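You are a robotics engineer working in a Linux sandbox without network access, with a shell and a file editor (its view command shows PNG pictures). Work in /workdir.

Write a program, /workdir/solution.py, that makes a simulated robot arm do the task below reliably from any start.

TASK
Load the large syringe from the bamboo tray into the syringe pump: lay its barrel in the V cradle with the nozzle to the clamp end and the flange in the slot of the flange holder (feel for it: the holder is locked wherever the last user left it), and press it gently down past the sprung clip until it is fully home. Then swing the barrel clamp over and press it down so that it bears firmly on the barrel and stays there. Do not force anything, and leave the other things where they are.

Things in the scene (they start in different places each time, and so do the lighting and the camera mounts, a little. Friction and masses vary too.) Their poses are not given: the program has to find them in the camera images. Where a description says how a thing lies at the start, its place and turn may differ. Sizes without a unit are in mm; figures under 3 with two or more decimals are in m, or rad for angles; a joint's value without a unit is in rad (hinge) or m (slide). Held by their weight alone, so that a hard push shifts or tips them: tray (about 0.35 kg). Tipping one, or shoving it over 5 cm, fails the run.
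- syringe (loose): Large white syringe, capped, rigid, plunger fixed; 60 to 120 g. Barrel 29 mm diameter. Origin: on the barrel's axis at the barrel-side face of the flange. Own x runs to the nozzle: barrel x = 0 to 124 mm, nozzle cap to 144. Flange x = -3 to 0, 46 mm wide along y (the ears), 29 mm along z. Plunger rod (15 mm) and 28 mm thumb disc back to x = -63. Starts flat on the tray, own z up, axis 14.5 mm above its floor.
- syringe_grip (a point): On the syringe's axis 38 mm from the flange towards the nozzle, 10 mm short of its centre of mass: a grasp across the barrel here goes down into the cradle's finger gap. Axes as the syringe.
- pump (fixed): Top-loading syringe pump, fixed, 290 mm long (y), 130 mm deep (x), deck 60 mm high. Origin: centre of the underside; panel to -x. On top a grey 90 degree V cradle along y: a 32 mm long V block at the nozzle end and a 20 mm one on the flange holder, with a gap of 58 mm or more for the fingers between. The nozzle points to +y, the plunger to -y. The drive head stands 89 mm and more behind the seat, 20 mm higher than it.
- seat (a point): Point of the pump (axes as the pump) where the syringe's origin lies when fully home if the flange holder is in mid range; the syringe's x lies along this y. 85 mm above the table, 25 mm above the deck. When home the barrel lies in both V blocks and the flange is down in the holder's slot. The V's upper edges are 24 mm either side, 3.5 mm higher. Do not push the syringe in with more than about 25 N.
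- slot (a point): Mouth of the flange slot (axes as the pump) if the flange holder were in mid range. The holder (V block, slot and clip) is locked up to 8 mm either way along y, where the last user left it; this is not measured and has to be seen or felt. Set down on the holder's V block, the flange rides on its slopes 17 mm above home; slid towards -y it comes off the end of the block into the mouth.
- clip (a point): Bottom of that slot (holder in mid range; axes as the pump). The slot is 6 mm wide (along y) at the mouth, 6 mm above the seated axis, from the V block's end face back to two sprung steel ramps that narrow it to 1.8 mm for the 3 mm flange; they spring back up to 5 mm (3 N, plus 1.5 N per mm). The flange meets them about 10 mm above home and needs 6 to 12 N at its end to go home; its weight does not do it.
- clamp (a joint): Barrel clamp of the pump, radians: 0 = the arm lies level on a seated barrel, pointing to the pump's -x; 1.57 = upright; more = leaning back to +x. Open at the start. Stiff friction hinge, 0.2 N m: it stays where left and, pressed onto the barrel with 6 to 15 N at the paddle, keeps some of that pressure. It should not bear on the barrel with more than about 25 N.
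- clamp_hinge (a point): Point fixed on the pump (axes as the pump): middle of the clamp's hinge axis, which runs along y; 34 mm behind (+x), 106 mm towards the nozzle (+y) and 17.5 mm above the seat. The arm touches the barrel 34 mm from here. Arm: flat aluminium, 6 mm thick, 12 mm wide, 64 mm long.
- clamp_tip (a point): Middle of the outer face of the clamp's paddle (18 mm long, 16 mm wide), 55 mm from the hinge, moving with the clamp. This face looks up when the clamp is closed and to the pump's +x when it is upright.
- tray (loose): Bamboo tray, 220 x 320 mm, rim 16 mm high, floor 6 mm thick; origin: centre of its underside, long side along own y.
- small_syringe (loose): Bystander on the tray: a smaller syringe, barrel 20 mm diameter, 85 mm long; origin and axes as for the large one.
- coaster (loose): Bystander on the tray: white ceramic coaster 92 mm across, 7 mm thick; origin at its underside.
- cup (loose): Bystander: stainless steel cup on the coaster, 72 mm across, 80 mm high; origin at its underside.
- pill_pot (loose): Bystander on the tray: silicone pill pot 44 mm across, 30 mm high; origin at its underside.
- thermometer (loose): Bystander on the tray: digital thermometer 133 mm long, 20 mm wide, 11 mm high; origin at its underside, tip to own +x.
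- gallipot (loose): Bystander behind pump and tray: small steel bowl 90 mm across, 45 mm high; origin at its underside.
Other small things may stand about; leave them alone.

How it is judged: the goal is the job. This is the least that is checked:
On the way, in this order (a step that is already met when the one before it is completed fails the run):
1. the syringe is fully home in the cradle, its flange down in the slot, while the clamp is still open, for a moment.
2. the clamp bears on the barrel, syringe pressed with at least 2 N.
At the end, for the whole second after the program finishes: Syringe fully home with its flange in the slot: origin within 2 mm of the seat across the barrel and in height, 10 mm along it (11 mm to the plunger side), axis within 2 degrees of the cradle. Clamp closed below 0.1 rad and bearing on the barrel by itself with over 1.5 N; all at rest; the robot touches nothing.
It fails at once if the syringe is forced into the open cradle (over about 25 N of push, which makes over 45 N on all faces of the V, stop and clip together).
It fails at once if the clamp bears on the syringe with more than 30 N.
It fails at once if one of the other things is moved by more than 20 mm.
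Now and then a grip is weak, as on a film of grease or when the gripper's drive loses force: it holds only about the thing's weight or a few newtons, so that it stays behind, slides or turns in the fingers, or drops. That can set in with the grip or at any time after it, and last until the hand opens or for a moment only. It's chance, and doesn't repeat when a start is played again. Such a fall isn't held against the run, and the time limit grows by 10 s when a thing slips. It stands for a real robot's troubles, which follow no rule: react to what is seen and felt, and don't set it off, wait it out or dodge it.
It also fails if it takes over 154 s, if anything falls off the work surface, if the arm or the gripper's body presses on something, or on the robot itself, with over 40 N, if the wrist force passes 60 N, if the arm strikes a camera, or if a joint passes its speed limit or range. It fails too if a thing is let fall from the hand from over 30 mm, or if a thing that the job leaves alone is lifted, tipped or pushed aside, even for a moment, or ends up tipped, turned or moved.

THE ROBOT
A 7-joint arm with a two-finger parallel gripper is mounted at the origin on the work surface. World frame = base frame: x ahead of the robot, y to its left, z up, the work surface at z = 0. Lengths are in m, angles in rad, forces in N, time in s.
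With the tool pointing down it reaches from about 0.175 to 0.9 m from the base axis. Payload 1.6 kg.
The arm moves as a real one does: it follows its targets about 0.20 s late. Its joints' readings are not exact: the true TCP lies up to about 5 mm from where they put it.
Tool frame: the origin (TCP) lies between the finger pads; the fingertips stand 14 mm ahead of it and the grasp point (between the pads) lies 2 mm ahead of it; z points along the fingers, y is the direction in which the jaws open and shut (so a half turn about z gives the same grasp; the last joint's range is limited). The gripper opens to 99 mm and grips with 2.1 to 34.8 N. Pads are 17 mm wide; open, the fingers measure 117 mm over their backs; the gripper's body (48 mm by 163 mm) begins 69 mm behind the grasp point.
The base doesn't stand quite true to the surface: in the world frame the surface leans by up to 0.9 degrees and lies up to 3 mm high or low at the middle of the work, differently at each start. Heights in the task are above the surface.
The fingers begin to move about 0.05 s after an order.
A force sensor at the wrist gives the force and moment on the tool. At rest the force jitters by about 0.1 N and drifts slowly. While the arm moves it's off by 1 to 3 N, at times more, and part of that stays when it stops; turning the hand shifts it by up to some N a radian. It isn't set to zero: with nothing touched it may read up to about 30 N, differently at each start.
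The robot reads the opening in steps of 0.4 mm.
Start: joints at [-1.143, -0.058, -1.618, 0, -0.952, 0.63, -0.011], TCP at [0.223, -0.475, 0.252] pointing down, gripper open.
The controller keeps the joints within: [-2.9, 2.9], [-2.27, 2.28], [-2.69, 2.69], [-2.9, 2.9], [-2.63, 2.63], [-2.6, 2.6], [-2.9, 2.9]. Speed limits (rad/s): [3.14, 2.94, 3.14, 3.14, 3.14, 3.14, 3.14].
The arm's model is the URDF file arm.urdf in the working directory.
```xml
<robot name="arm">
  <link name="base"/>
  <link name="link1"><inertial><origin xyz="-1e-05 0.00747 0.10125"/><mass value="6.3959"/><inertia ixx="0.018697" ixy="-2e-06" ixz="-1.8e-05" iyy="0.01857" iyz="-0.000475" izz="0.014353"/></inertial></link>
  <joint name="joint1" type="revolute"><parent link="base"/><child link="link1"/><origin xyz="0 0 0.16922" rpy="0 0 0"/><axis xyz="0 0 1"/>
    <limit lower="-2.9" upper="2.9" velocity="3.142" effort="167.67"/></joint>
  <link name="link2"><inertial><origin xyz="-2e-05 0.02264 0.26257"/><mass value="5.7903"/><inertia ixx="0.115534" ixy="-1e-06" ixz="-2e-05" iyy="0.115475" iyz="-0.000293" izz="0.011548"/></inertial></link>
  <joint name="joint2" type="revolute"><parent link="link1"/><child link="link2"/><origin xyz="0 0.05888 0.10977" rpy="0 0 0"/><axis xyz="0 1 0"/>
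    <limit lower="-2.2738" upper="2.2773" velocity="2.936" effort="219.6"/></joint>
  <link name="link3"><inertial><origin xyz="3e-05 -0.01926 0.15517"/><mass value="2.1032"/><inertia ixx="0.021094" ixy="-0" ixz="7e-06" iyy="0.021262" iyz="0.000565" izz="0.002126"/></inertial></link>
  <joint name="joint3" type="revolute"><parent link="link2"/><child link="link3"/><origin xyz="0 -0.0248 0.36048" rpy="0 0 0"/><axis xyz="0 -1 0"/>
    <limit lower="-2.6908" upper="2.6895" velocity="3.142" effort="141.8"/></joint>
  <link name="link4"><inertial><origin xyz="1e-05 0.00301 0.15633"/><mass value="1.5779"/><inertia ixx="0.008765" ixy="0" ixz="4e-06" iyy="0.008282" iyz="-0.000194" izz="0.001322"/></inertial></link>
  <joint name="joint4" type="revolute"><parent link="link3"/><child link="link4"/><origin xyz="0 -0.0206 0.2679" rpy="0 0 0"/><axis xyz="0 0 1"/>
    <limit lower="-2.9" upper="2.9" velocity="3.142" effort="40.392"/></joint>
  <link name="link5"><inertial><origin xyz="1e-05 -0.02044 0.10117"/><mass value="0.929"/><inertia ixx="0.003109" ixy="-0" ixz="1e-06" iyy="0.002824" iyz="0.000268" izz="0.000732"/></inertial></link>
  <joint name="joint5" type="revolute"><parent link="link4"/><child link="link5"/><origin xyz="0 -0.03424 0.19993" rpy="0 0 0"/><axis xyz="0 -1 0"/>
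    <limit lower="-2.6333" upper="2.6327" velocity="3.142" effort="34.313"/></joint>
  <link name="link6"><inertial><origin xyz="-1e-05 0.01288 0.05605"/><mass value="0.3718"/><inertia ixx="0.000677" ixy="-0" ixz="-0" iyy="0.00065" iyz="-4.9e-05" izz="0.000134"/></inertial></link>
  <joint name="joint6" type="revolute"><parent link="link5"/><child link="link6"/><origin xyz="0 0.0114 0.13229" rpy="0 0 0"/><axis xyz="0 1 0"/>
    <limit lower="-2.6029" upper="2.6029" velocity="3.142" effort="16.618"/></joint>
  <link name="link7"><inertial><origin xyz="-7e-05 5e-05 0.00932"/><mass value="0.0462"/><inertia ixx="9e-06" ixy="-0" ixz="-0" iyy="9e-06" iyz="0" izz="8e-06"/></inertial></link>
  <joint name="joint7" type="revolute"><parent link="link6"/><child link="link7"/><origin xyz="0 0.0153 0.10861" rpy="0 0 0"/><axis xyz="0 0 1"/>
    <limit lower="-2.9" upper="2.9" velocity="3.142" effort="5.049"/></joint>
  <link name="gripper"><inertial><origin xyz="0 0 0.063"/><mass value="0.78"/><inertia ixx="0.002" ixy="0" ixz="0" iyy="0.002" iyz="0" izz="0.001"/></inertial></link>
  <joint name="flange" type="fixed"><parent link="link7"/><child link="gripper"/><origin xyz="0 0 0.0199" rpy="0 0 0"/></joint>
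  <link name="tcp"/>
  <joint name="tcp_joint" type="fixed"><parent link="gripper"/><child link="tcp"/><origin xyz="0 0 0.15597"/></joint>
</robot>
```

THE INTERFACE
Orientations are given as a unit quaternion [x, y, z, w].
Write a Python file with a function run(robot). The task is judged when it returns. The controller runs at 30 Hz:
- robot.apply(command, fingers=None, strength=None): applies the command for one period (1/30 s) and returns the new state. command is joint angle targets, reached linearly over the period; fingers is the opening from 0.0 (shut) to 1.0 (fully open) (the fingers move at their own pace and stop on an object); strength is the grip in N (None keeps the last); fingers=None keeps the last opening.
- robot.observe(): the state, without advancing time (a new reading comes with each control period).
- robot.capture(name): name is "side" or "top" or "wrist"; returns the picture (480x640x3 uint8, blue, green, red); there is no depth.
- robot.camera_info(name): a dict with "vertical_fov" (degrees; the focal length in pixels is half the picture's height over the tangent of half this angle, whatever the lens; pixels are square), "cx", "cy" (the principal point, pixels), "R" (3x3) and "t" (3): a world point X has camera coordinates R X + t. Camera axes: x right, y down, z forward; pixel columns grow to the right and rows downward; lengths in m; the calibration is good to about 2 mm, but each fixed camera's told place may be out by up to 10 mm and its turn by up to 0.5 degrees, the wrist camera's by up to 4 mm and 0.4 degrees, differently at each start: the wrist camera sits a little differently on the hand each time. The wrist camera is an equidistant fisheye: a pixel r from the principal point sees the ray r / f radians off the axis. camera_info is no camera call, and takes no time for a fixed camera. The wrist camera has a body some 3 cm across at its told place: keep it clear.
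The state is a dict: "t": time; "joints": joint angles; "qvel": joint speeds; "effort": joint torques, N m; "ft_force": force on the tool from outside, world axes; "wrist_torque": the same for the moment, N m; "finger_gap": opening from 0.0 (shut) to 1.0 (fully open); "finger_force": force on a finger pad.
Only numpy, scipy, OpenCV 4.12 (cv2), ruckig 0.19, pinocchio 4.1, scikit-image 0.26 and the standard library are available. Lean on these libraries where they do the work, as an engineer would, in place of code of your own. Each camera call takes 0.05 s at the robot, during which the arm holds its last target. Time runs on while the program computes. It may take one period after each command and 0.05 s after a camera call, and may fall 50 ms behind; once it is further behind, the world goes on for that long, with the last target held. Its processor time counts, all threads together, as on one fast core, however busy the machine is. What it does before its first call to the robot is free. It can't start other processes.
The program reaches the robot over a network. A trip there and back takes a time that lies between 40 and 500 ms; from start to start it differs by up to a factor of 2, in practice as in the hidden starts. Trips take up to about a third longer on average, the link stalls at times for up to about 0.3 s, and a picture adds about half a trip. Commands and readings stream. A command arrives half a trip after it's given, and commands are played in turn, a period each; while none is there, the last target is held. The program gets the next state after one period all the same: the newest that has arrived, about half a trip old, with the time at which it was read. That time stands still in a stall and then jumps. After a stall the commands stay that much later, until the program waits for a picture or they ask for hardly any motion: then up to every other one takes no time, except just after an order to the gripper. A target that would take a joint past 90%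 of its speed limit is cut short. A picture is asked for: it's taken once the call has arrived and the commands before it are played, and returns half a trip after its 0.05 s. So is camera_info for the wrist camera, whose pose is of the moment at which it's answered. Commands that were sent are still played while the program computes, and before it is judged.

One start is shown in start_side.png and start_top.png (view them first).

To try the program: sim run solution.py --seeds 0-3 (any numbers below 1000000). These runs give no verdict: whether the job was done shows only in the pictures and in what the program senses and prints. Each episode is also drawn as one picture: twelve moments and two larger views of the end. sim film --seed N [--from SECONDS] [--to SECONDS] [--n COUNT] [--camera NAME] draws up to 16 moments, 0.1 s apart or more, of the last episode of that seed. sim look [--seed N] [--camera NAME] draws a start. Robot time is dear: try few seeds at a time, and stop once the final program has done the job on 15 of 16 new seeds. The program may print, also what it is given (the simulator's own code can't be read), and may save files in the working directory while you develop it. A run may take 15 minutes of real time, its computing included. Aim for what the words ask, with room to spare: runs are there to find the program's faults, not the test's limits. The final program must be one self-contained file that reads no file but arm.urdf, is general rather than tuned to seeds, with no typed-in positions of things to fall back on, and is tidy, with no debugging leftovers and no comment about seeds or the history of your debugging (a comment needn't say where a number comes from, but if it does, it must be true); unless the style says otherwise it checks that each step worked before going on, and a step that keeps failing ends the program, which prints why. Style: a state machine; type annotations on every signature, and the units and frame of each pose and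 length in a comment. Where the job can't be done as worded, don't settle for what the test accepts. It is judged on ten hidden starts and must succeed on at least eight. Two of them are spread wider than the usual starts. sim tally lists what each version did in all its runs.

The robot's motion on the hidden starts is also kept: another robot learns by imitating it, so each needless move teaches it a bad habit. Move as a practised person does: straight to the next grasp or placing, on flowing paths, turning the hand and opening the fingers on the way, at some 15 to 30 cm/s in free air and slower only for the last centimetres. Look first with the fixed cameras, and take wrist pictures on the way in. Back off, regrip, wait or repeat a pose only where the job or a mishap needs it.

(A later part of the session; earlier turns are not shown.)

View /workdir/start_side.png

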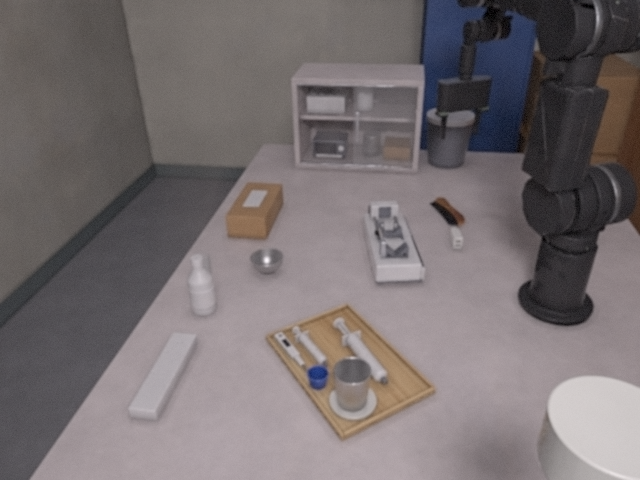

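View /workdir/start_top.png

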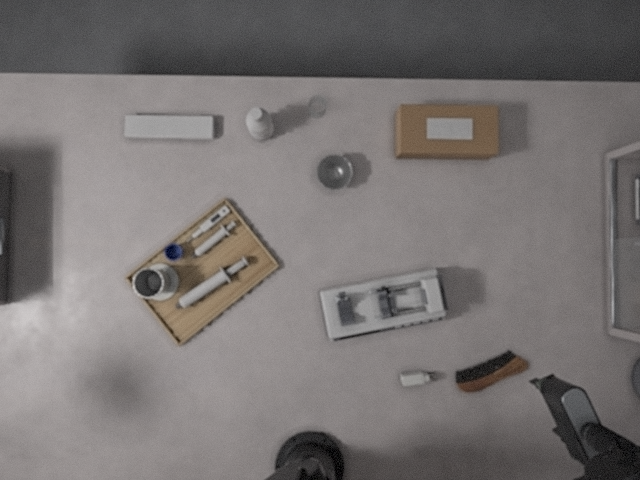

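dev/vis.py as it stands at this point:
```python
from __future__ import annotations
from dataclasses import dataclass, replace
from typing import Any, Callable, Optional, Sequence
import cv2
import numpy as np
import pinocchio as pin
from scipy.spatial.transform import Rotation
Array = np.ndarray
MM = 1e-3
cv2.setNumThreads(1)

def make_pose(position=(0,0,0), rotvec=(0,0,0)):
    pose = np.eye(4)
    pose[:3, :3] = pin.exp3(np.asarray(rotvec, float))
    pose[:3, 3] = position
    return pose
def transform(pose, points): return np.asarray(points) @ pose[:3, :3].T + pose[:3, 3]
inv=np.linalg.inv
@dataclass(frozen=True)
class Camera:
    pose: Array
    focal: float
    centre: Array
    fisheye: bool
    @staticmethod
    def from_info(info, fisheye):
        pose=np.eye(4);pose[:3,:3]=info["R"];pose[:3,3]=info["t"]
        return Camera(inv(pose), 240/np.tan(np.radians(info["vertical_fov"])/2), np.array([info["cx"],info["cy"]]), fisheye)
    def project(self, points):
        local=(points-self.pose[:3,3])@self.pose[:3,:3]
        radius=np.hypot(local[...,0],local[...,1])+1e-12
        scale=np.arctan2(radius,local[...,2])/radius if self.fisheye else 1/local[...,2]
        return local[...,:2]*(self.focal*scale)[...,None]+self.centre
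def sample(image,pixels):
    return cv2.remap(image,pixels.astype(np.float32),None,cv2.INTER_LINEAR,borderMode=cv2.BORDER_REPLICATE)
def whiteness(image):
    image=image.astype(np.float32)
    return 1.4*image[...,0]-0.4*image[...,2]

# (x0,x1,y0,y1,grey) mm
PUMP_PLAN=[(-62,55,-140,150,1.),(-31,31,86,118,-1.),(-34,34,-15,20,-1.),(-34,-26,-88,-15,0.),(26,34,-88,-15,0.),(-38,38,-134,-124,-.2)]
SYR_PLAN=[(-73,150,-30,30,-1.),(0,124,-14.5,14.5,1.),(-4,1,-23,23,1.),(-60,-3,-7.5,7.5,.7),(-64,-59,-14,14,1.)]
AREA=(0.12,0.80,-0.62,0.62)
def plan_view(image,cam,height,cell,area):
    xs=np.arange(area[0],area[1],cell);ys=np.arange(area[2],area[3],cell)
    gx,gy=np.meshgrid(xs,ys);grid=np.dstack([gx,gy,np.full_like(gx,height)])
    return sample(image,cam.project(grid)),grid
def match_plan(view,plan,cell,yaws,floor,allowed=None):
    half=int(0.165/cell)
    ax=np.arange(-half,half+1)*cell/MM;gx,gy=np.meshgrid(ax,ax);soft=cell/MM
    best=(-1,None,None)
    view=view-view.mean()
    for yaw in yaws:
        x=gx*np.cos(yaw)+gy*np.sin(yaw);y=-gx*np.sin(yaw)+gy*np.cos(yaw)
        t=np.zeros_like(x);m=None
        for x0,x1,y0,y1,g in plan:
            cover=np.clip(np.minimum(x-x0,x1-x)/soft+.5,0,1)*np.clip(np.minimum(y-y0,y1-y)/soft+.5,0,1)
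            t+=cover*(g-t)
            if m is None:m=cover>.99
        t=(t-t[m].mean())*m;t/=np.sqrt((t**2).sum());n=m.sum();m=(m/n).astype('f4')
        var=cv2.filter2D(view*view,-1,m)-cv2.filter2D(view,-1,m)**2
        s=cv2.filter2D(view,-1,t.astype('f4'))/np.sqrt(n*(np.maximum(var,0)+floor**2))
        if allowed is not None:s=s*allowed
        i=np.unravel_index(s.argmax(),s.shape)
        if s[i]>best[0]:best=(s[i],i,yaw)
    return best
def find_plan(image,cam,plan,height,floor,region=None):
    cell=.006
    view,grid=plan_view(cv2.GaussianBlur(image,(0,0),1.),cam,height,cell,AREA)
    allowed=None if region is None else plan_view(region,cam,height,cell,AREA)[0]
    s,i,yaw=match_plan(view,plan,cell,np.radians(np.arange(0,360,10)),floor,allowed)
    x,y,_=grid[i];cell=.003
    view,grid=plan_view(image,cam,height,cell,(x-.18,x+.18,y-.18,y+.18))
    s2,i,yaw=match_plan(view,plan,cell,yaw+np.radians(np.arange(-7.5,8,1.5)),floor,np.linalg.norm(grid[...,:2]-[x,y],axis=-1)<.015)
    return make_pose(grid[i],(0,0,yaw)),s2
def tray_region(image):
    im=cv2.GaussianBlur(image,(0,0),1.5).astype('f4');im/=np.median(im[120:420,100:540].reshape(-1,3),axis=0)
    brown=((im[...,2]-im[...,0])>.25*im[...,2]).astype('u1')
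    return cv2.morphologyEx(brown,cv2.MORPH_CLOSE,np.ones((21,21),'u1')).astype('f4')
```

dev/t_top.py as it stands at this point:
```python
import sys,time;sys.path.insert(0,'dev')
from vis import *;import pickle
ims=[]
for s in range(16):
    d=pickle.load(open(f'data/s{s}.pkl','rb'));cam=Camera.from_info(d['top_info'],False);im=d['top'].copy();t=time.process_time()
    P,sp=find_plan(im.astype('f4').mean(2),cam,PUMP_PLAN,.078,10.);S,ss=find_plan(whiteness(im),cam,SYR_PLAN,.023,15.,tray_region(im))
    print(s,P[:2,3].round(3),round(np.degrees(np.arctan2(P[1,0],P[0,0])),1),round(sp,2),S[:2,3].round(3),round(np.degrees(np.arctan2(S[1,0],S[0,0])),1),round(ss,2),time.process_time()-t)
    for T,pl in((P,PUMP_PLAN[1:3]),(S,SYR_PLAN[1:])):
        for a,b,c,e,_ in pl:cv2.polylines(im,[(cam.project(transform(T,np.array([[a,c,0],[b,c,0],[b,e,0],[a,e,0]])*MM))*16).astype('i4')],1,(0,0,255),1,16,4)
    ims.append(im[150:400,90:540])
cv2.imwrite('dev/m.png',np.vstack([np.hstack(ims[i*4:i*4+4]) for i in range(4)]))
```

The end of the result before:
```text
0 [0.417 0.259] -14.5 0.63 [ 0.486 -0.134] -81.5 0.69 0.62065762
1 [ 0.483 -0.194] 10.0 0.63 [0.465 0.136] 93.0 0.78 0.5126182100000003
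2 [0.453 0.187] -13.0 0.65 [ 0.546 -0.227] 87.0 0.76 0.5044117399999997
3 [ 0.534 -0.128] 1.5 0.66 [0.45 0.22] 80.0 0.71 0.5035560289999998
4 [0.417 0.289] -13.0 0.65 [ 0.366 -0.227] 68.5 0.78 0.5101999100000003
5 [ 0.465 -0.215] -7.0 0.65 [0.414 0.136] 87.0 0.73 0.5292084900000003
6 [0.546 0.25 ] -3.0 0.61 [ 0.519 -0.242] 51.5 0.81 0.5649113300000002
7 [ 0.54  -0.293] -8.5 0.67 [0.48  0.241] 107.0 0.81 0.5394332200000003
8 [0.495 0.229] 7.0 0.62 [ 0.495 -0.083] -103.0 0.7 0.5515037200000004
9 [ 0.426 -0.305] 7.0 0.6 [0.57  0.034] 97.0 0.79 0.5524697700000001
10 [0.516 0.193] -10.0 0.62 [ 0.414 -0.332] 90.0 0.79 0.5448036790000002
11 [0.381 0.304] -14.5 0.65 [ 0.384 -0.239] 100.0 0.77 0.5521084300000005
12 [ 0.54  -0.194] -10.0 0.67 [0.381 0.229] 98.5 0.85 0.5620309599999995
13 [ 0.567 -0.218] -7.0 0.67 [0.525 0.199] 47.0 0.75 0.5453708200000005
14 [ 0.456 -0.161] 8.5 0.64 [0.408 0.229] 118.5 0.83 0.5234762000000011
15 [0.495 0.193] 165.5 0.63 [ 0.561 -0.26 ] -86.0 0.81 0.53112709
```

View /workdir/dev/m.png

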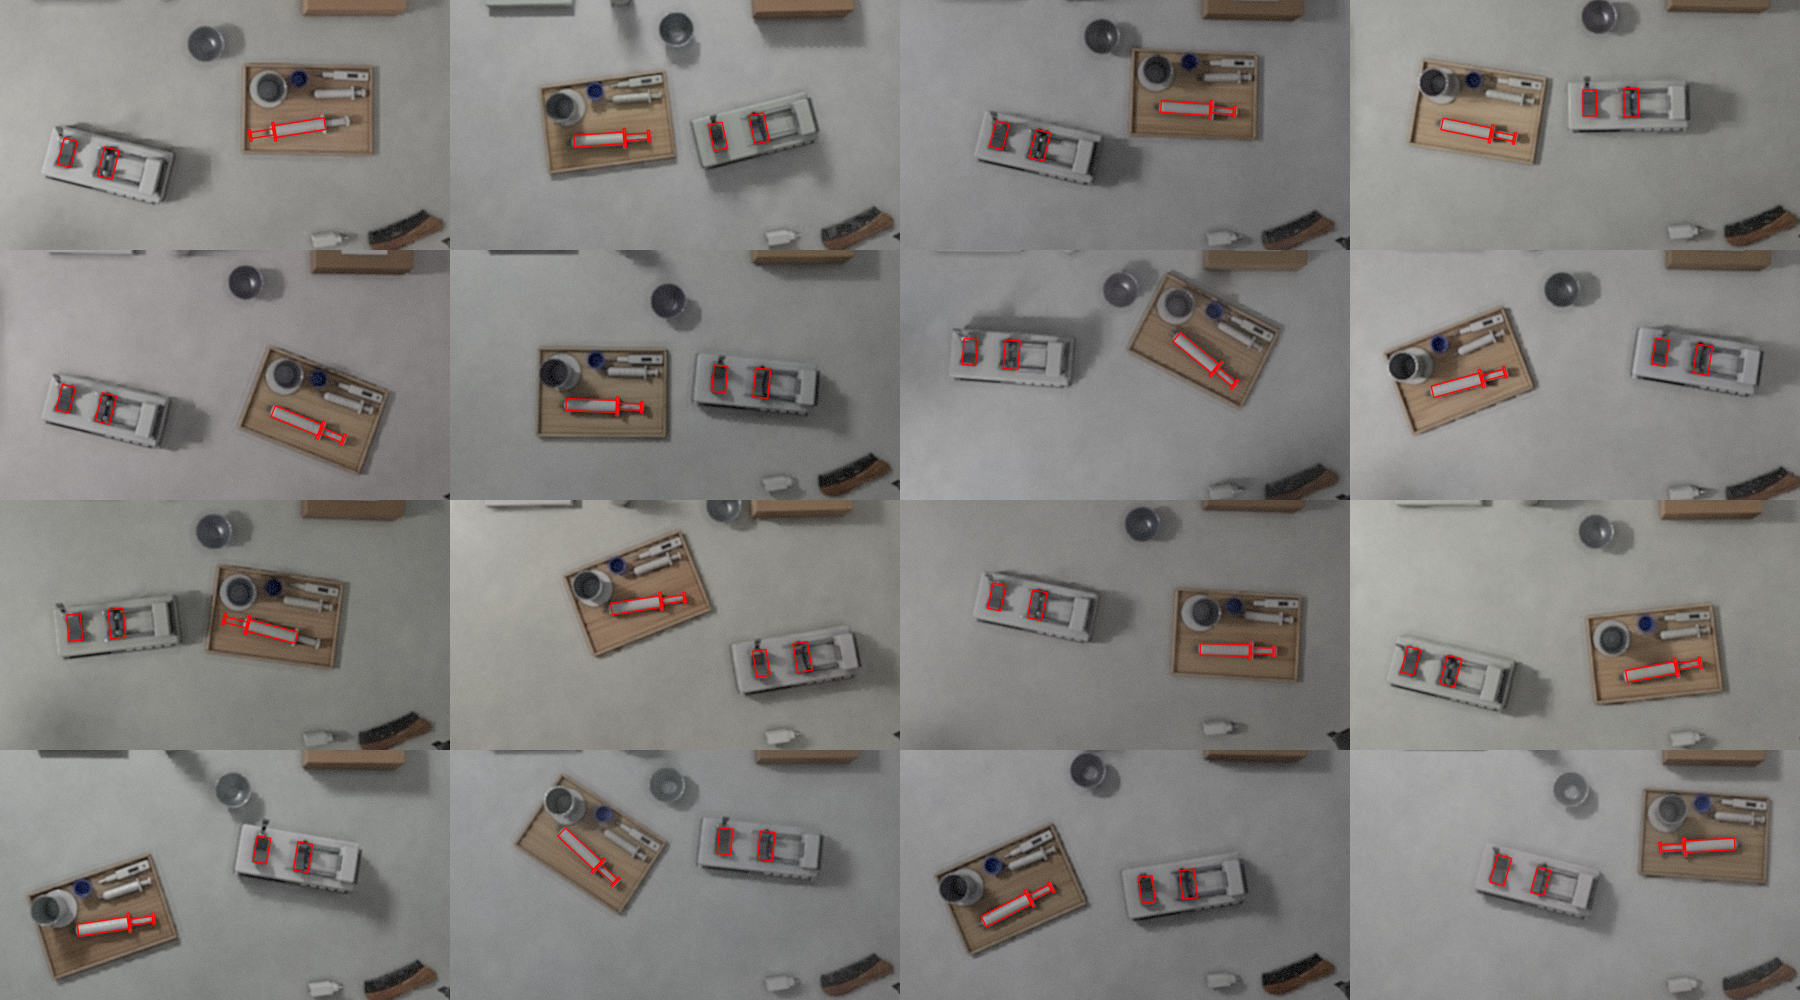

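```bash
cd /workdir; python - <<'E'
s=open('dev/vis.py').read()
a=s.index('# (x0,x1');b=s.index('def tray_region')
s=s[:a]+'''
PUMP_PLAN=[(-54,54,-132,144,1.),(-31,31,86,118,-1.),(-34,34,-15,20,-1.),(-34,-26,-88,-15,-.2),(26,34,-88,-15,-.2),(-26,26,-88,-15,.6),(-38,38,-134,-124,-.2)]
SYR_PLAN=[(-78,150,-30,30,-1.),(0,122,-14,14,1.),(-4,1,-23,23,1.),(-60,-3,-7.5,7.5,.7),(-64,-59,-14,14,1.)]
def plan_template(plan,cell):
    x0,x1,y0,y1,_=plan[0]
    x,y=np.meshgrid(np.arange(x0,x1,cell/MM),np.arange(y0,y1,cell/MM))
    t=np.full(x.shape,plan[0][4])
    for x0,x1,y0,y1,g in plan[1:]:
        t+=(g-t)*np.clip(np.minimum(x-x0,x1-x)*MM/cell+.5,0,1)*np.clip(np.minimum(y-y0,y1-y)*MM/cell+.5,0,1)
    return t.astype('f4')
def match_plan(image,cam,plan,centre,reach,cell,yaws,region=None):
    template=plan_template(plan,cell);h,w=template.shape
    n=int((reach+.16)/cell);axis=np.arange(-n,n+1)*cell
    px=cam.project(np.dstack([*np.meshgrid(axis,axis),np.zeros((2*n+1,2*n+1))])+centre)
    view=sample(image,px);allowed=None if region is None else sample(region,px)
    m=int(reach/cell);best=(-1,None)
    for yaw in yaws:
        R=make_pose(rotvec=(0,0,yaw))[:2,:2]
        def turned(src,w,h):
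            return cv2.warpAffine(src,np.c_[R,n-R@[m+(w-1)/2,m+(h-1)/2]],(2*m+w,2*m+h),flags=cv2.INTER_LINEAR|cv2.WARP_INVERSE_MAP,borderMode=cv2.BORDER_REPLICATE)
        s=cv2.matchTemplate(turned(view,w,h),template,cv2.TM_CCOEFF_NORMED)
        if allowed is not None:s*=turned(allowed,1,1)
        _,score,_,(i,j)=cv2.minMaxLoc(s)
        if score>best[0]:best=(score,make_pose(centre,(0,0,yaw))@make_pose(((i-m)*cell,(j-m)*cell,0)))
    return best
def yaw_of(T):return float(np.arctan2(T[1,0],T[0,0]))
def find_plan(image,cam,plan,height,region):
    _,p=match_plan(cv2.GaussianBlur(image,(0,0),1.2),cam,plan,np.array([.47,0,height]),.5,.007,np.radians(np.arange(0,360,7.5)),region)
    cell=.002;turns=np.radians(np.arange(-6,6.1,1.5))
    s,p=match_plan(image,cam,plan,p[:3,3],.06,cell,yaw_of(p)+np.r_[turns,turns+np.pi])
    h,w=plan_template(plan,cell).shape
    return p@make_pose((-plan[0][0]*MM-(w-1)/2*cell,-plan[0][2]*MM-(h-1)/2*cell,0)),s
'''+s[b:]
open('dev/vis.py','w').write(s)
E
cat > dev/t_top.py <<'E'
import sys,time;sys.path.insert(0,'dev')
from vis import *;import pickle
ims=[];im2=[]
for s in range(16):
    d=pickle.load(open(f'data/s{s}.pkl','rb'));cam=Camera.from_info(d['top_info'],False);im=d['top'].copy();t=time.process_time()
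    P,sp=find_plan(im.astype('f4').mean(2),cam,PUMP_PLAN,.078,None);S,ss=find_plan(whiteness(im),cam,SYR_PLAN,.023,tray_region(im))
    print(s,P[:2,3].round(3),round(np.degrees(np.arctan2(P[1,0],P[0,0])),1),round(sp,2),S[:2,3].round(3),round(np.degrees(np.arctan2(S[1,0],S[0,0])),1),round(ss,2),time.process_time()-t)
    x,y=np.meshgrid(np.arange(-90,90,.75),np.arange(-170,170,.75));g=np.dstack([x,y,0*x])*MM
    ims.append(sample(im,cam.project(transform(P,g))));im2.append(sample(im,cam.project(transform(S,g[...,[1,0,2]]))))
cv2.imwrite('dev/m.png',np.vstack([np.hstack(ims[:8]),np.hstack(ims[8:]),np.hstack([np.mean(ims,0)]+[np.mean(im2,0)]+im2[:6])]).astype('u1'))
E
python dev/t_top.py
```

View /workdir/dev/m.png

```text
0 [0.416 0.263] -13.5 0.66 [ 0.502 -0.25 ] 97.5 0.86 0.1497365799999999
1 [ 0.48  -0.192] 12.0 0.72 [0.464 0.138] 93.0 0.85 0.10488838
2 [0.452 0.188] -12.0 0.71 [ 0.544 -0.229] 87.0 0.86 0.09726667
3 [ 0.532 -0.127] 1.5 0.74 [0.451 0.222] 81.0 0.79 0.09723818999999989
4 [0.416 0.29 ] -13.5 0.69 [ 0.365 -0.226] 67.5 0.86 0.1025070400000001
5 [ 0.464 -0.214] -7.5 0.74 [0.414 0.135] 87.0 0.8 0.09768206000000013
6 [0.546 0.254] -1.5 0.66 [ 0.518 -0.242] 51.0 0.88 0.10252660999999996
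7 [ 0.541 -0.292] -7.5 0.74 [0.478 0.241] 106.5 0.87 0.09737389000000007
8 [0.494 0.231] 7.5 0.67 [ 0.468 -0.197] 76.5 0.85 0.10371125999999986
9 [ 0.42  -0.303] 7.5 0.69 [0.57  0.036] 97.5 0.86 0.09876839999999998
10 [0.516 0.195] -10.5 0.69 [ 0.415 -0.331] 90.0 0.89 0.09968267999999991
11 [0.38  0.309] -13.5 0.69 [ 0.383 -0.238] 99.0 0.84 0.10319092999999979
12 [ 0.537 -0.193] -10.5 0.76 [0.383 0.231] 99.0 0.89 0.10137515999999991
13 [ 0.565 -0.215] -7.5 0.77 [0.524 0.199] 46.5 0.83 0.09874506999999966
14 [ 0.455 -0.16 ] 9.0 0.72 [0.408 0.229] 118.5 0.89 0.10013169999999993
15 [0.471 0.094] -13.5 0.72 [ 0.56  -0.262] -84.0 0.9 0.09710464000000041
```

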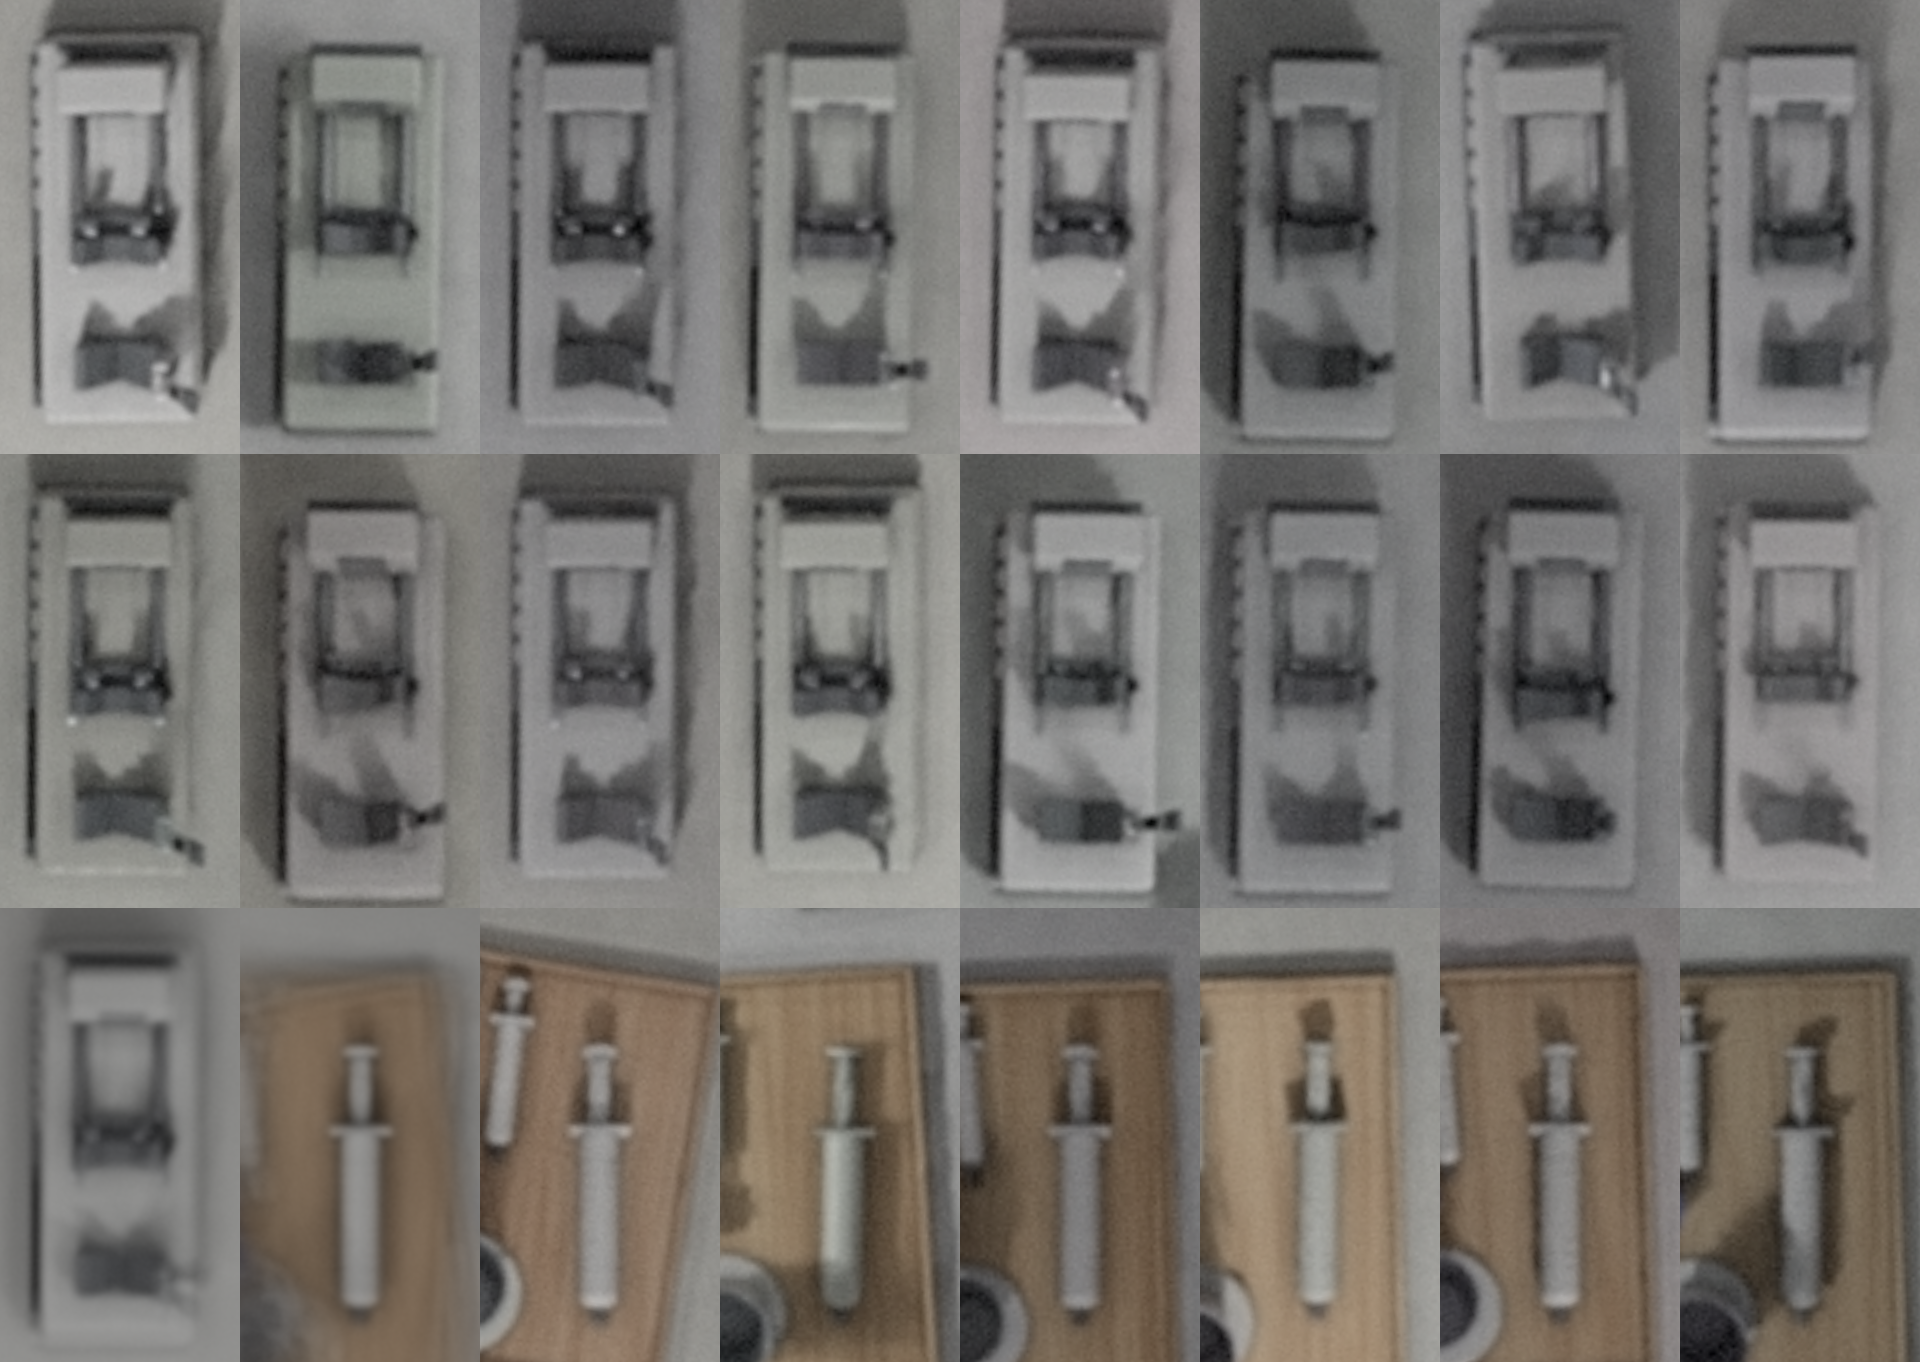

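```bash
cd /workdir; mkdir -p data/look; for s in $(seq 100 179); do p=$(sim look --seed $s --camera top | cut -d' ' -f2); mv $p data/look/$s.png; done; cat > dev/t_look.py <<'E'
import sys,time;sys.path.insert(0,'dev')
from vis import *;import pickle
d=pickle.load(open(f'data/s2.pkl','rb'));cam=Camera.from_info(d['top_info'],False);ims=[]
for s in range(100,180):
    im=cv2.imread(f'data/look/{s}.png')
    P,sp=find_plan(im.astype('f4').mean(2),cam,PUMP_PLAN,.078,None);S,ss=find_plan(whiteness(im),cam,SYR_PLAN,.023,tray_region(im))
    g=transform(S,[.045,0,0]);h=transform(P,[-.05,.045,0]);w=lambda a:round((a+np.pi)%(2*np.pi)-np.pi,2)
    print(s,P[:2,3].round(2),round(np.degrees(yaw_of(P))),round(sp,2),w(np.arctan2(h[1],h[0])-yaw_of(P)+np.pi/2),'|',S[:2,3].round(2),round(np.degrees(yaw_of(S))),round(ss,2),w(np.arctan2(g[1],g[0])-yaw_of(S)+np.pi))
    for T,pl in((P,PUMP_PLAN[1:2]),(S,SYR_PLAN[2:3])):
        for a,b,c,e,_ in pl:cv2.polylines(im,[(cam.project(transform(T,np.array([[a,c,0],[b,c,0],[b,e,0],[a,e,0]])*MM))*16).astype('i4')],1,(0,0,255),2,16,4)
    ims.append(cv2.resize(im[130:430,70:570],None,fx=.5,fy=.5,interpolation=cv2.INTER_AREA))
cv2.imwrite('dev/m.png',np.vstack([np.hstack(ims[i*8:i*8+8]) for i in range(10)]))
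E
python dev/t_look.py
```

View /workdir/dev/m.png

```text
100 [0.55 0.26] -9 0.66 2.28 | [ 0.51 -0.15] 123 0.88 0.77
101 [ 0.42 -0.28] 4 0.69 0.9 | [0.49 0.1 ] 61 0.84 2.33
102 [0.44 0.21] -5 0.66 2.22 | [ 0.35 -0.32] 75 0.87 1.19
103 [ 0.53 -0.32] 12 0.72 0.81 | [0.59 0.18] 102 0.82 1.73
104 [0.51 0.29] -11 0.66 2.38 | [ 0.44 -0.25] 104 0.87 0.88
105 [0.57 0.21] 0 0.69 2.04 | [ 0.46 -0.14] -60 0.86 -2.44
106 [ 0.44 -0.28] 0 0.72 1.03 | [0.53 0.08] -86 0.89 -1.59
107 [0.5  0.13] 7 0.65 1.81 | [ 0.42 -0.27] 102 0.88 0.86
108 [0.5  0.09] -6 0.77 1.97 | [ 0.46 -0.4 ] 111 0.86 0.53
109 [ 0.61 -0.27] -6 0.76 1.31 | [0.5  0.17] 87 0.87 2.02
110 [ 0.39 -0.28] 0 0.68 0.97 | [0.57 0.07] 68 0.86 2.15
111 [0.41 0.23] 4 0.69 2.15 | [ 0.44 -0.19] 84 0.86 1.35
112 [0.44 0.25] -13 0.64 2.46 | [ 0.59 -0.16] 123 0.86 0.78
113 [0.44 0.22] 3 0.68 2.1 | [ 0.46 -0.21] 66 0.87 1.64
114 [ 0.49 -0.27] 6 0.64 0.99 | [0.46 0.17] 96 0.83 1.9
115 [ 0.4  -0.35] 12 0.7 0.62 | [0.56 0.12] -94 0.54 -1.36
116 [0.55 0.23] 15 0.73 1.8 | [ 0.58 -0.25] 87 0.85 1.29
117 [0.56 0.1 ] -3 0.68 1.91 | [ 0.49 -0.31] 66 0.82 1.5
118 [ 0.42 -0.33] -5 0.7 1.01 | [0.61 0.15] 101 0.85 1.7
119 [0.46 0.24] -9 0.7 2.34 | [ 0.39 -0.31] 72 0.85 1.3
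120 [0.56 0.24] 4 0.65 2.0 | [ 0.53 -0.25] 100 0.83 1.01
121 [0.41 0.24] 4 0.67 2.16 | [ 0.54 -0.12] 125 0.88 0.81
122 [0.45 0.22] -6 0.69 2.27 | [ 0.46 -0.33] 74 0.88 1.32
123 [ 0.45 -0.32] -9 0.74 1.15 | [0.41 0.2 ] 87 0.87 2.17
124 [ 0.46 -0.29] 7 0.69 0.87 | [0.54 0.06] 104 0.86 1.54
125 [0.42 0.29] -8 0.7 2.43 | [ 0.54 -0.24] 108 0.87 0.9
126 [0.46 0.23] 15 0.65 1.88 | [ 0.53 -0.25] 104 0.9 0.95
127 [0.44 0.21] 10 0.72 1.96 | [ 0.46 -0.31] 122 0.86 0.46
128 [ 0.56 -0.31] -2 0.78 1.12 | [0.6  0.04] 104 0.89 1.48
129 [ 0.45 -0.27] 15 0.7 0.76 | [0.47 0.04] 92 0.81 1.72
130 [ 0.55 -0.27] -3 0.75 1.2 | [0.47 0.05] 99 0.87 1.62
131 [0.43 0.19] -12 0.67 2.34 | [ 0.45 -0.22] 88 0.84 1.22
132 [ 0.55 -0.24] 13 0.75 0.93 | [0.46 0.11] 102 0.88 1.69
133 [0.48 0.17] 3 0.65 1.98 | [ 0.57 -0.36] 78 0.83 1.27
134 [ 0.49 -0.28] 9 0.69 0.89 | [0.43 0.21] 115 0.83 1.67
135 [0.43 0.24] 15 0.68 1.94 | [ 0.54 -0.2 ] 69 0.81 1.66
136 [0.5  0.25] -2 0.68 2.17 | [ 0.57 -0.19] 60 0.85 1.85
137 [0.5  0.33] -174 0.69 -1.2 | [ 0.57 -0.15] 106 0.88 1.1
138 [0.46 0.21] 13 0.68 1.88 | [ 0.41 -0.28] 75 0.85 1.32
139 [0.47 0.3 ] -13 0.62 2.5 | [ 0.43 -0.32] 92 0.86 0.97
140 [0.54 0.17] -8 0.78 2.12 | [ 0.51 -0.28] 101 0.83 0.95
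141 [ 0.54 -0.27] -9 0.71 1.32 | [0.49 0.16] -111 0.88 -0.96
142 [ 0.6  -0.27] 13 0.67 0.92 | [0.49 0.09] 70 0.86 2.16
143 [0.56 0.25] 7 0.71 1.96 | [ 0.36 -0.37] 64 0.85 1.29
144 [ 0.48 -0.24] -11 0.75 1.35 | [0.55 0.17] 108 0.85 1.63
145 [0.44 0.13] -9 0.7 2.16 | [ 0.42 -0.28] 93 0.83 1.01
146 [0.57 0.09] -5 0.71 1.91 | [ 0.43 -0.29] 72 0.85 1.39
147 [ 0.52 -0.35] 3 0.67 0.93 | [0.45 0.21] 88 0.86 2.11
148 [ 0.54 -0.26] 6 0.71 1.04 | [0.52 0.1 ] 79 0.89 2.03
149 [0.42 0.15] 6 0.67 1.94 | [ 0.55 -0.38] 120 0.87 0.47
150 [0.4  0.25] -6 0.66 2.39 | [ 0.53 -0.31] 96 0.83 1.0
151 [ 0.43 -0.25] 4 0.74 0.98 | [0.47 0.23] 93 0.88 2.05
152 [ 0.56 -0.33] 3 0.75 1.0 | [0.41 0.13] 75 0.84 2.23
153 [0.64 0.12] 9 0.72 1.68 | [ 0.42 -0.25] 55 0.85 1.73
154 [0.41 0.26] -9 0.66 2.43 | [ 0.55 -0.3 ] 98 0.87 1.01
155 [0.41 0.24] 4 0.72 2.17 | [ 0.45 -0.2 ] 101 0.86 1.05
156 [ 0.45 -0.33] -12 0.73 1.18 | [0.49 0.  ] 84 0.88 1.77
157 [ 0.47 -0.3 ] -8 0.73 1.19 | [0.5  0.23] 72 0.83 2.38
158 [ 0.56 -0.25] 3 0.71 1.14 | [ 0.87 -0.4 ] 6 0.27 2.63
159 [ 0.49 -0.34] -5 0.72 1.06 | [0.55 0.1 ] 80 0.85 2.0
160 [ 0.62 -0.34] 4 0.68 1.01 | [0.54 0.16] 46 0.86 2.66
161 [ 0.45 -0.31] -5 0.75 1.07 | [0.46 0.28] 104 0.85 1.96
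162 [ 0.48 -0.27] 6 0.72 0.97 | [0.38 0.23] 72 0.88 2.5
163 [0.55 0.22] 10 0.68 1.87 | [ 0.46 -0.26] 96 0.88 1.02
164 [0.5  0.35] 170 0.66 -0.88 | [ 0.48 -0.13] 63 0.89 1.86
165 [0.53 0.16] 10 0.69 1.79 | [ 0.45 -0.3 ] 86 0.87 1.13
166 [ 0.43 -0.21] -9 0.77 1.34 | [0.5  0.14] 98 0.86 1.8
167 [0.52 0.27] -9 0.64 2.33 | [ 0.46 -0.39] 98 0.87 0.79
168 [0.47 0.28] 10 0.59 2.03 | [ 0.37 -0.25] 66 0.82 1.5
169 [0.5  0.24] 6 0.66 2.02 | [ 0.39 -0.29] 88 0.86 1.05
170 [ 0.58 -0.26] 13 0.74 0.92 | [0.49 0.24] 70 0.78 2.43
171 [0.53 0.3 ] -5 0.66 2.28 | [ 0.53 -0.15] 99 0.87 1.22
172 [ 0.44 -0.34] -3 0.7 0.98 | [0.44 0.23] 115 0.86 1.7
173 [ 0.58 -0.25] -2 0.67 1.23 | [ 0.94 -0.38] 180 0.29 -0.4
174 [ 0.43 -0.29] 0 0.7 0.99 | [0.55 0.09] 101 0.83 1.63
175 [ 0.44 -0.24] -10 0.73 1.3 | [0.49 0.27] -72 0.86 -1.46
176 [0.57 0.23] 9 0.72 1.89 | [ 0.42 -0.3 ] 72 0.85 1.35
177 [ 0.47 -0.33] 0 0.69 0.98 | [ 0.94 -0.42] 180 0.29 -0.44
178 [ 0.49 -0.23] 7 0.74 1.02 | [0.43 0.13] 92 0.89 1.92
179 [0.43 0.4 ] 166 0.63 -0.7 | [ 0.51 -0.19] 105 0.87 1.02
```

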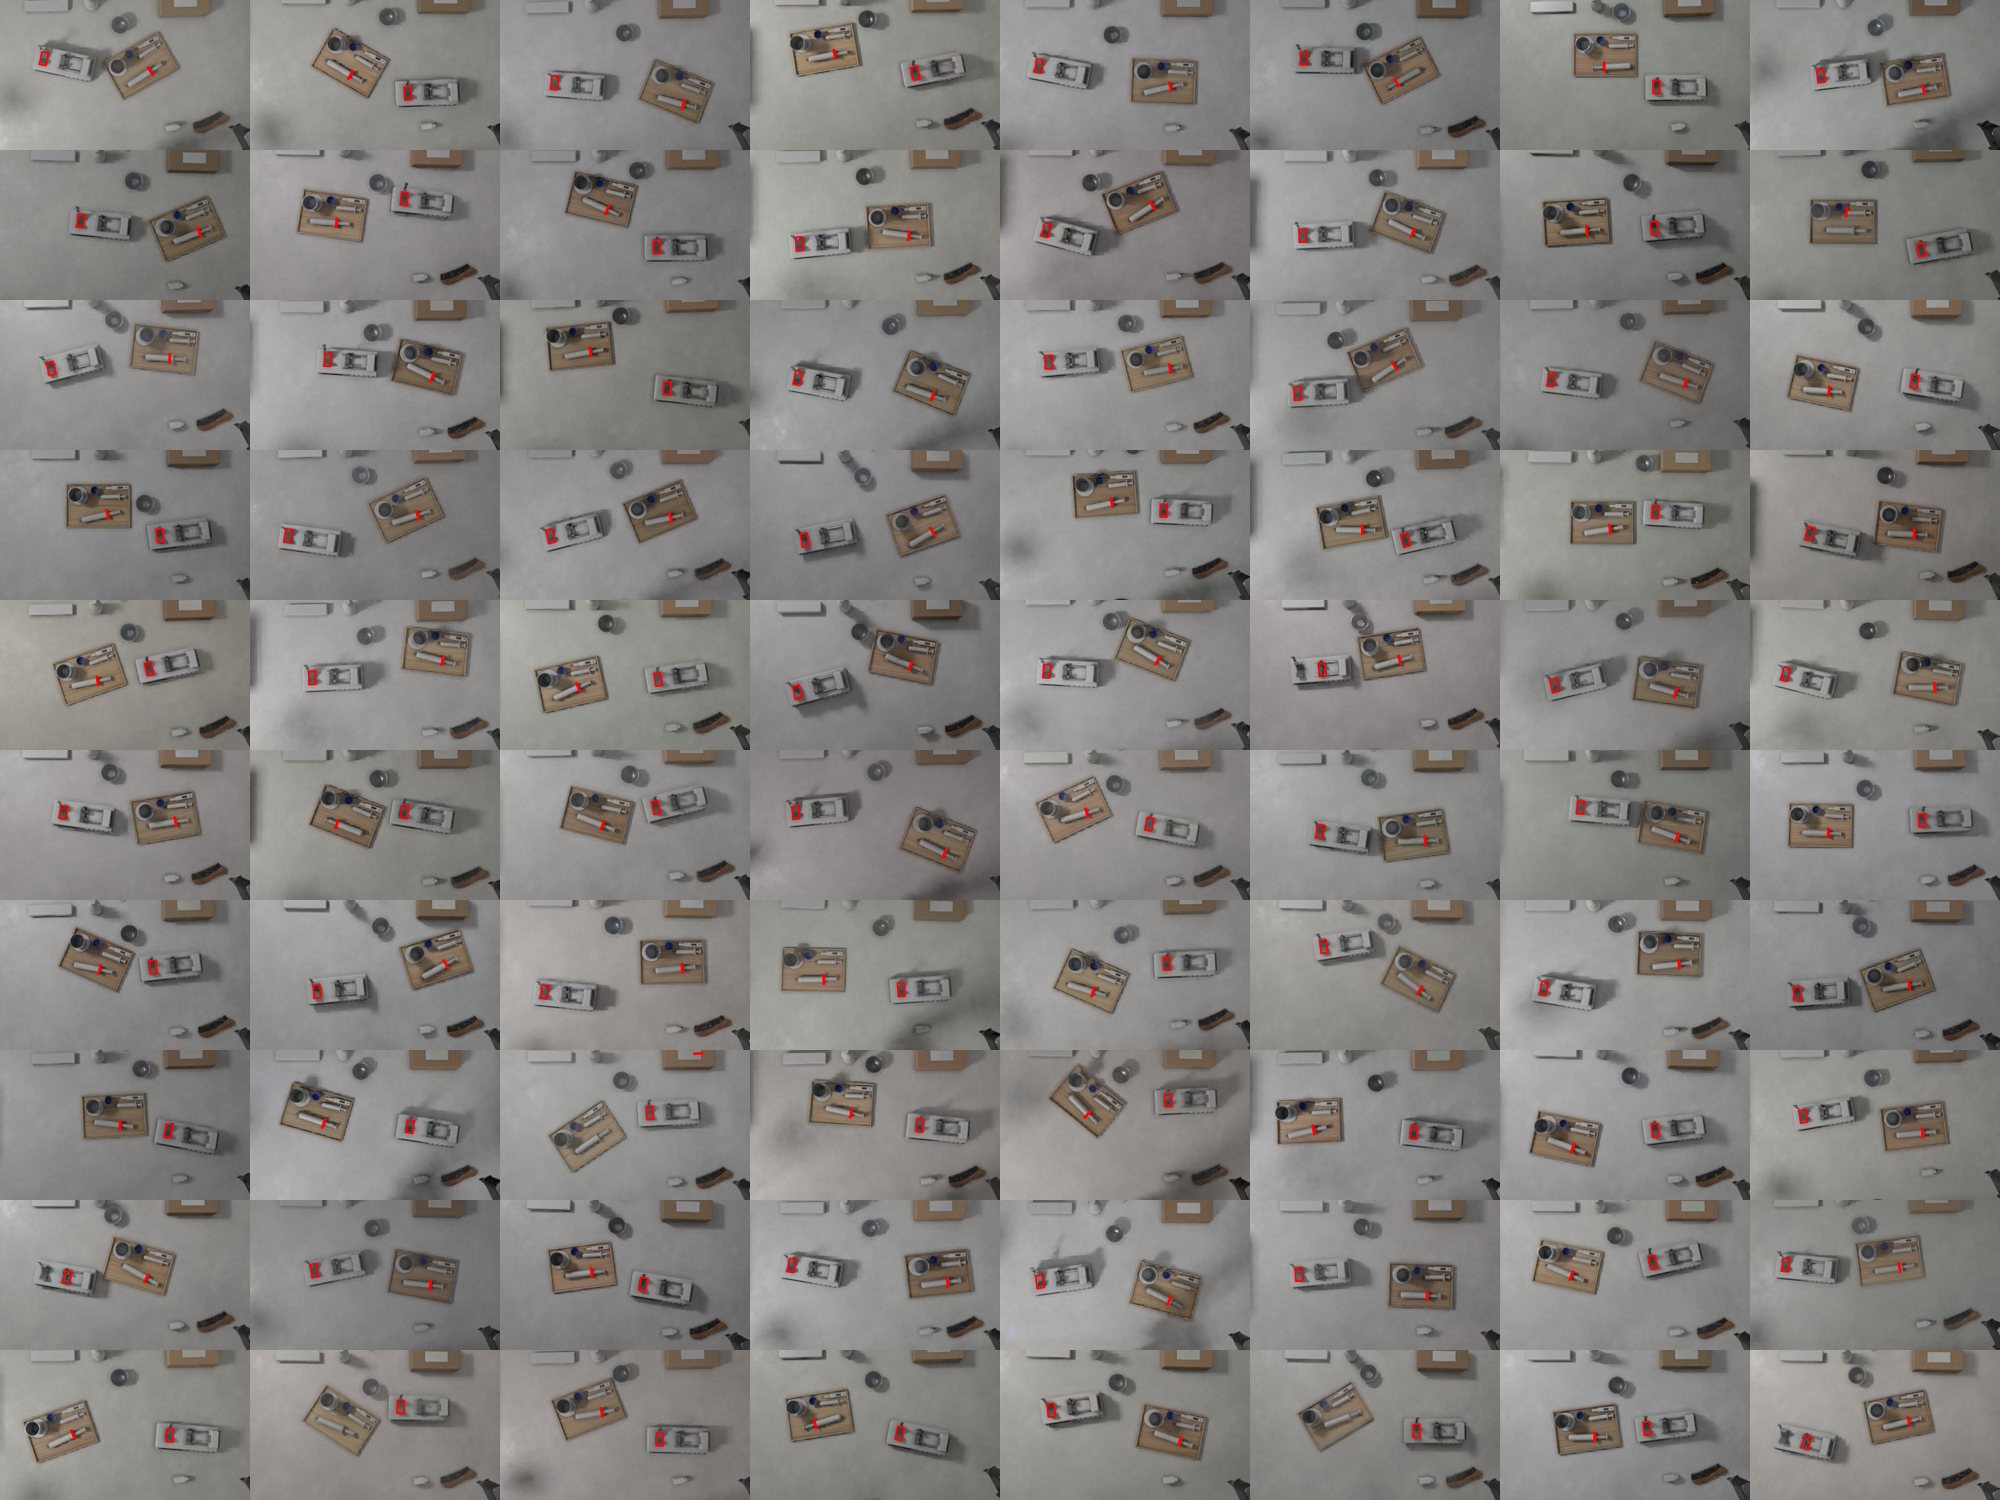

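```bash
cd /workdir; python - <<'E'
s=open('dev/vis.py').read()
a=s.index('PUMP_PLAN')
s=s[:a]+'''
PUMP_PLAN=[(-68,54,-132,144,1.),(-68,-60,15,130,-.7),(-68,-60,-132,15,.2),(-31,31,86,118,-1.),(-34,34,-15,20,-1.2),(-34,-26,-88,-15,-.2),(26,34,-88,-15,-.2),(-26,26,-88,-15,.6),(-38,38,-134,-124,-.2)]
SYR_PLAN=[(-78,150,-30,30,-1.),(0,122,-14,14,1.),(-4,1,-23,23,1.),(-60,-3,-7.5,7.5,.7),(-64,-59,-14,14,1.)]
def plan_template(plan,cell):
    x0,x1,y0,y1,_=plan[0]
    x,y=np.meshgrid(np.arange(x0,x1,cell/MM),np.arange(y0,y1,cell/MM))
    t=np.full(x.shape,plan[0][4])
    for x0,x1,y0,y1,g in plan[1:]:
        t+=(g-t)*np.clip(np.minimum(x-x0,x1-x)*MM/cell+.5,0,1)*np.clip(np.minimum(y-y0,y1-y)*MM/cell+.5,0,1)
    return t.astype('f4')
def match_plan(image,cam,plan,centre,reach,cell,yaws):
    template=plan_template(plan,cell);h,w=template.shape
    n=int((reach+.16)/cell);axis=np.arange(-n,n+1)*cell
    view=sample(image,cam.project(np.dstack([*np.meshgrid(axis,axis),np.zeros((2*n+1,2*n+1))])+centre))
    m=int(reach/cell);out=[]
    for yaw in yaws:
        R=make_pose(rotvec=(0,0,yaw))[:2,:2]
        turned=cv2.warpAffine(view,np.c_[R,n-R@[m+(w-1)/2,m+(h-1)/2]],(2*m+w,2*m+h),flags=cv2.INTER_LINEAR|cv2.WARP_INVERSE_MAP,borderMode=cv2.BORDER_REFLECT)
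        _,score,_,(i,j)=cv2.minMaxLoc(cv2.matchTemplate(turned,template,cv2.TM_CCOEFF_NORMED))
        out.append((score,make_pose(centre,(0,0,yaw))@make_pose(((i-m)*cell,(j-m)*cell,0))))
    return sorted(out,key=lambda f:-f[0])
def yaw_of(T):return float(np.arctan2(T[1,0],T[0,0]))
def find_plan(image,cam,plan,height,dbg=False):
    rough=match_plan(cv2.GaussianBlur(image,(0,0),1.),cam,plan,np.array([.47,0,height]),.45,.006,np.radians(np.arange(0,360,6)))
    cell=.002;turns=np.radians(np.arange(-4.5,4.6,1.5))
    fine=sorted([match_plan(image,cam,plan,p[:3,3],.016,cell,yaw_of(p)+turns)[0] for _,p in rough[:8]],key=lambda f:-f[0])
    s,p=fine[0]
    h,w=plan_template(plan,cell).shape
    if dbg:s=(s,max([0]+[a for a,q in fine if np.abs(q-p).max()>.3 or np.abs(q-p)[:3,3].max()>.03]))
    return p@make_pose((-plan[0][0]*MM-(w-1)/2*cell,-plan[0][2]*MM-(h-1)/2*cell,0)),s
def paleness(im):
    im=im.astype('f4');im/=np.median(im[::8,::8].reshape(-1,3),axis=0)
    return im[...,0]-.7*im[...,2]
'''
open('dev/vis.py','w').write(s)
E
cat > dev/t_look.py <<'E'
import sys,time;sys.path.insert(0,'dev')
from vis import *;import pickle
d=pickle.load(open(f'data/s2.pkl','rb'));cam=Camera.from_info(d['top_info'],False);R=[]
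for s in list(range(16))+list(range(100,180)):
    im=cv2.imread(f'data/look/{s}.png') if s>99 else pickle.load(open(f'data/s{s}.pkl','rb'))['top'];t=time.process_time()
    P,sp=find_plan(im.astype('f4').mean(2),cam,PUMP_PLAN,.078,1);S,ss=find_plan(paleness(im),cam,SYR_PLAN,.023,1)
    R.append([s,np.degrees(yaw_of(P)),*sp,np.degrees(yaw_of(S)),*ss,time.process_time()-t])
R=np.array(R);np.set_printoptions(precision=2,suppress=True);print(R.min(0),R.max(0));print(R[np.argsort(R[:,2]-R[:,3])[:6]]);print(R[np.argsort(R[:,5]-R[:,6])[:6]]);print(R[np.argsort(R[:,5])[:4]]);print(R[R[:,4]<0,0])
E
python dev/t_look.py
```

```text
[   0.    -13.5     0.59    0.5  -111.      0.83    0.69    0.15] [179.    15.     0.79   0.64 124.5    0.93   0.82   0.29]
[[137.     4.5    0.66   0.64 106.5    0.93   0.81   0.16]
 [164.    -9.     0.66   0.62  63.     0.91   0.76   0.18]
 [139.   -13.5    0.62   0.57  91.5    0.9    0.79   0.16]
 [179.   -12.     0.66   0.6  105.     0.92   0.8    0.17]
 [167.    -9.     0.65   0.59  97.5    0.88   0.78   0.18]
 [149.     6.     0.64   0.58 118.5    0.91   0.8    0.16]]
[[150.    -6.     0.67   0.56  96.     0.87   0.8    0.16]
 [131.   -10.5    0.69   0.53  88.5    0.89   0.82   0.16]
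 [133.     3.     0.67   0.55  78.     0.87   0.79   0.16]
 [168.    10.5    0.59   0.51  66.     0.87   0.79   0.18]
 [146.    -3.     0.71   0.54  72.     0.89   0.8    0.16]
 [119.    -9.     0.69   0.6   72.     0.89   0.8    0.17]]
[[117.    -3.     0.69   0.53  66.     0.83   0.69   0.17]
 [170.    13.5    0.74   0.57  70.5    0.83   0.7    0.17]
 [ 13.    -4.5    0.75   0.61  48.     0.86   0.73   0.17]
 [135.    13.5    0.66   0.54  69.     0.86   0.74   0.16]]
[ 15. 105. 106. 141. 175.]
```

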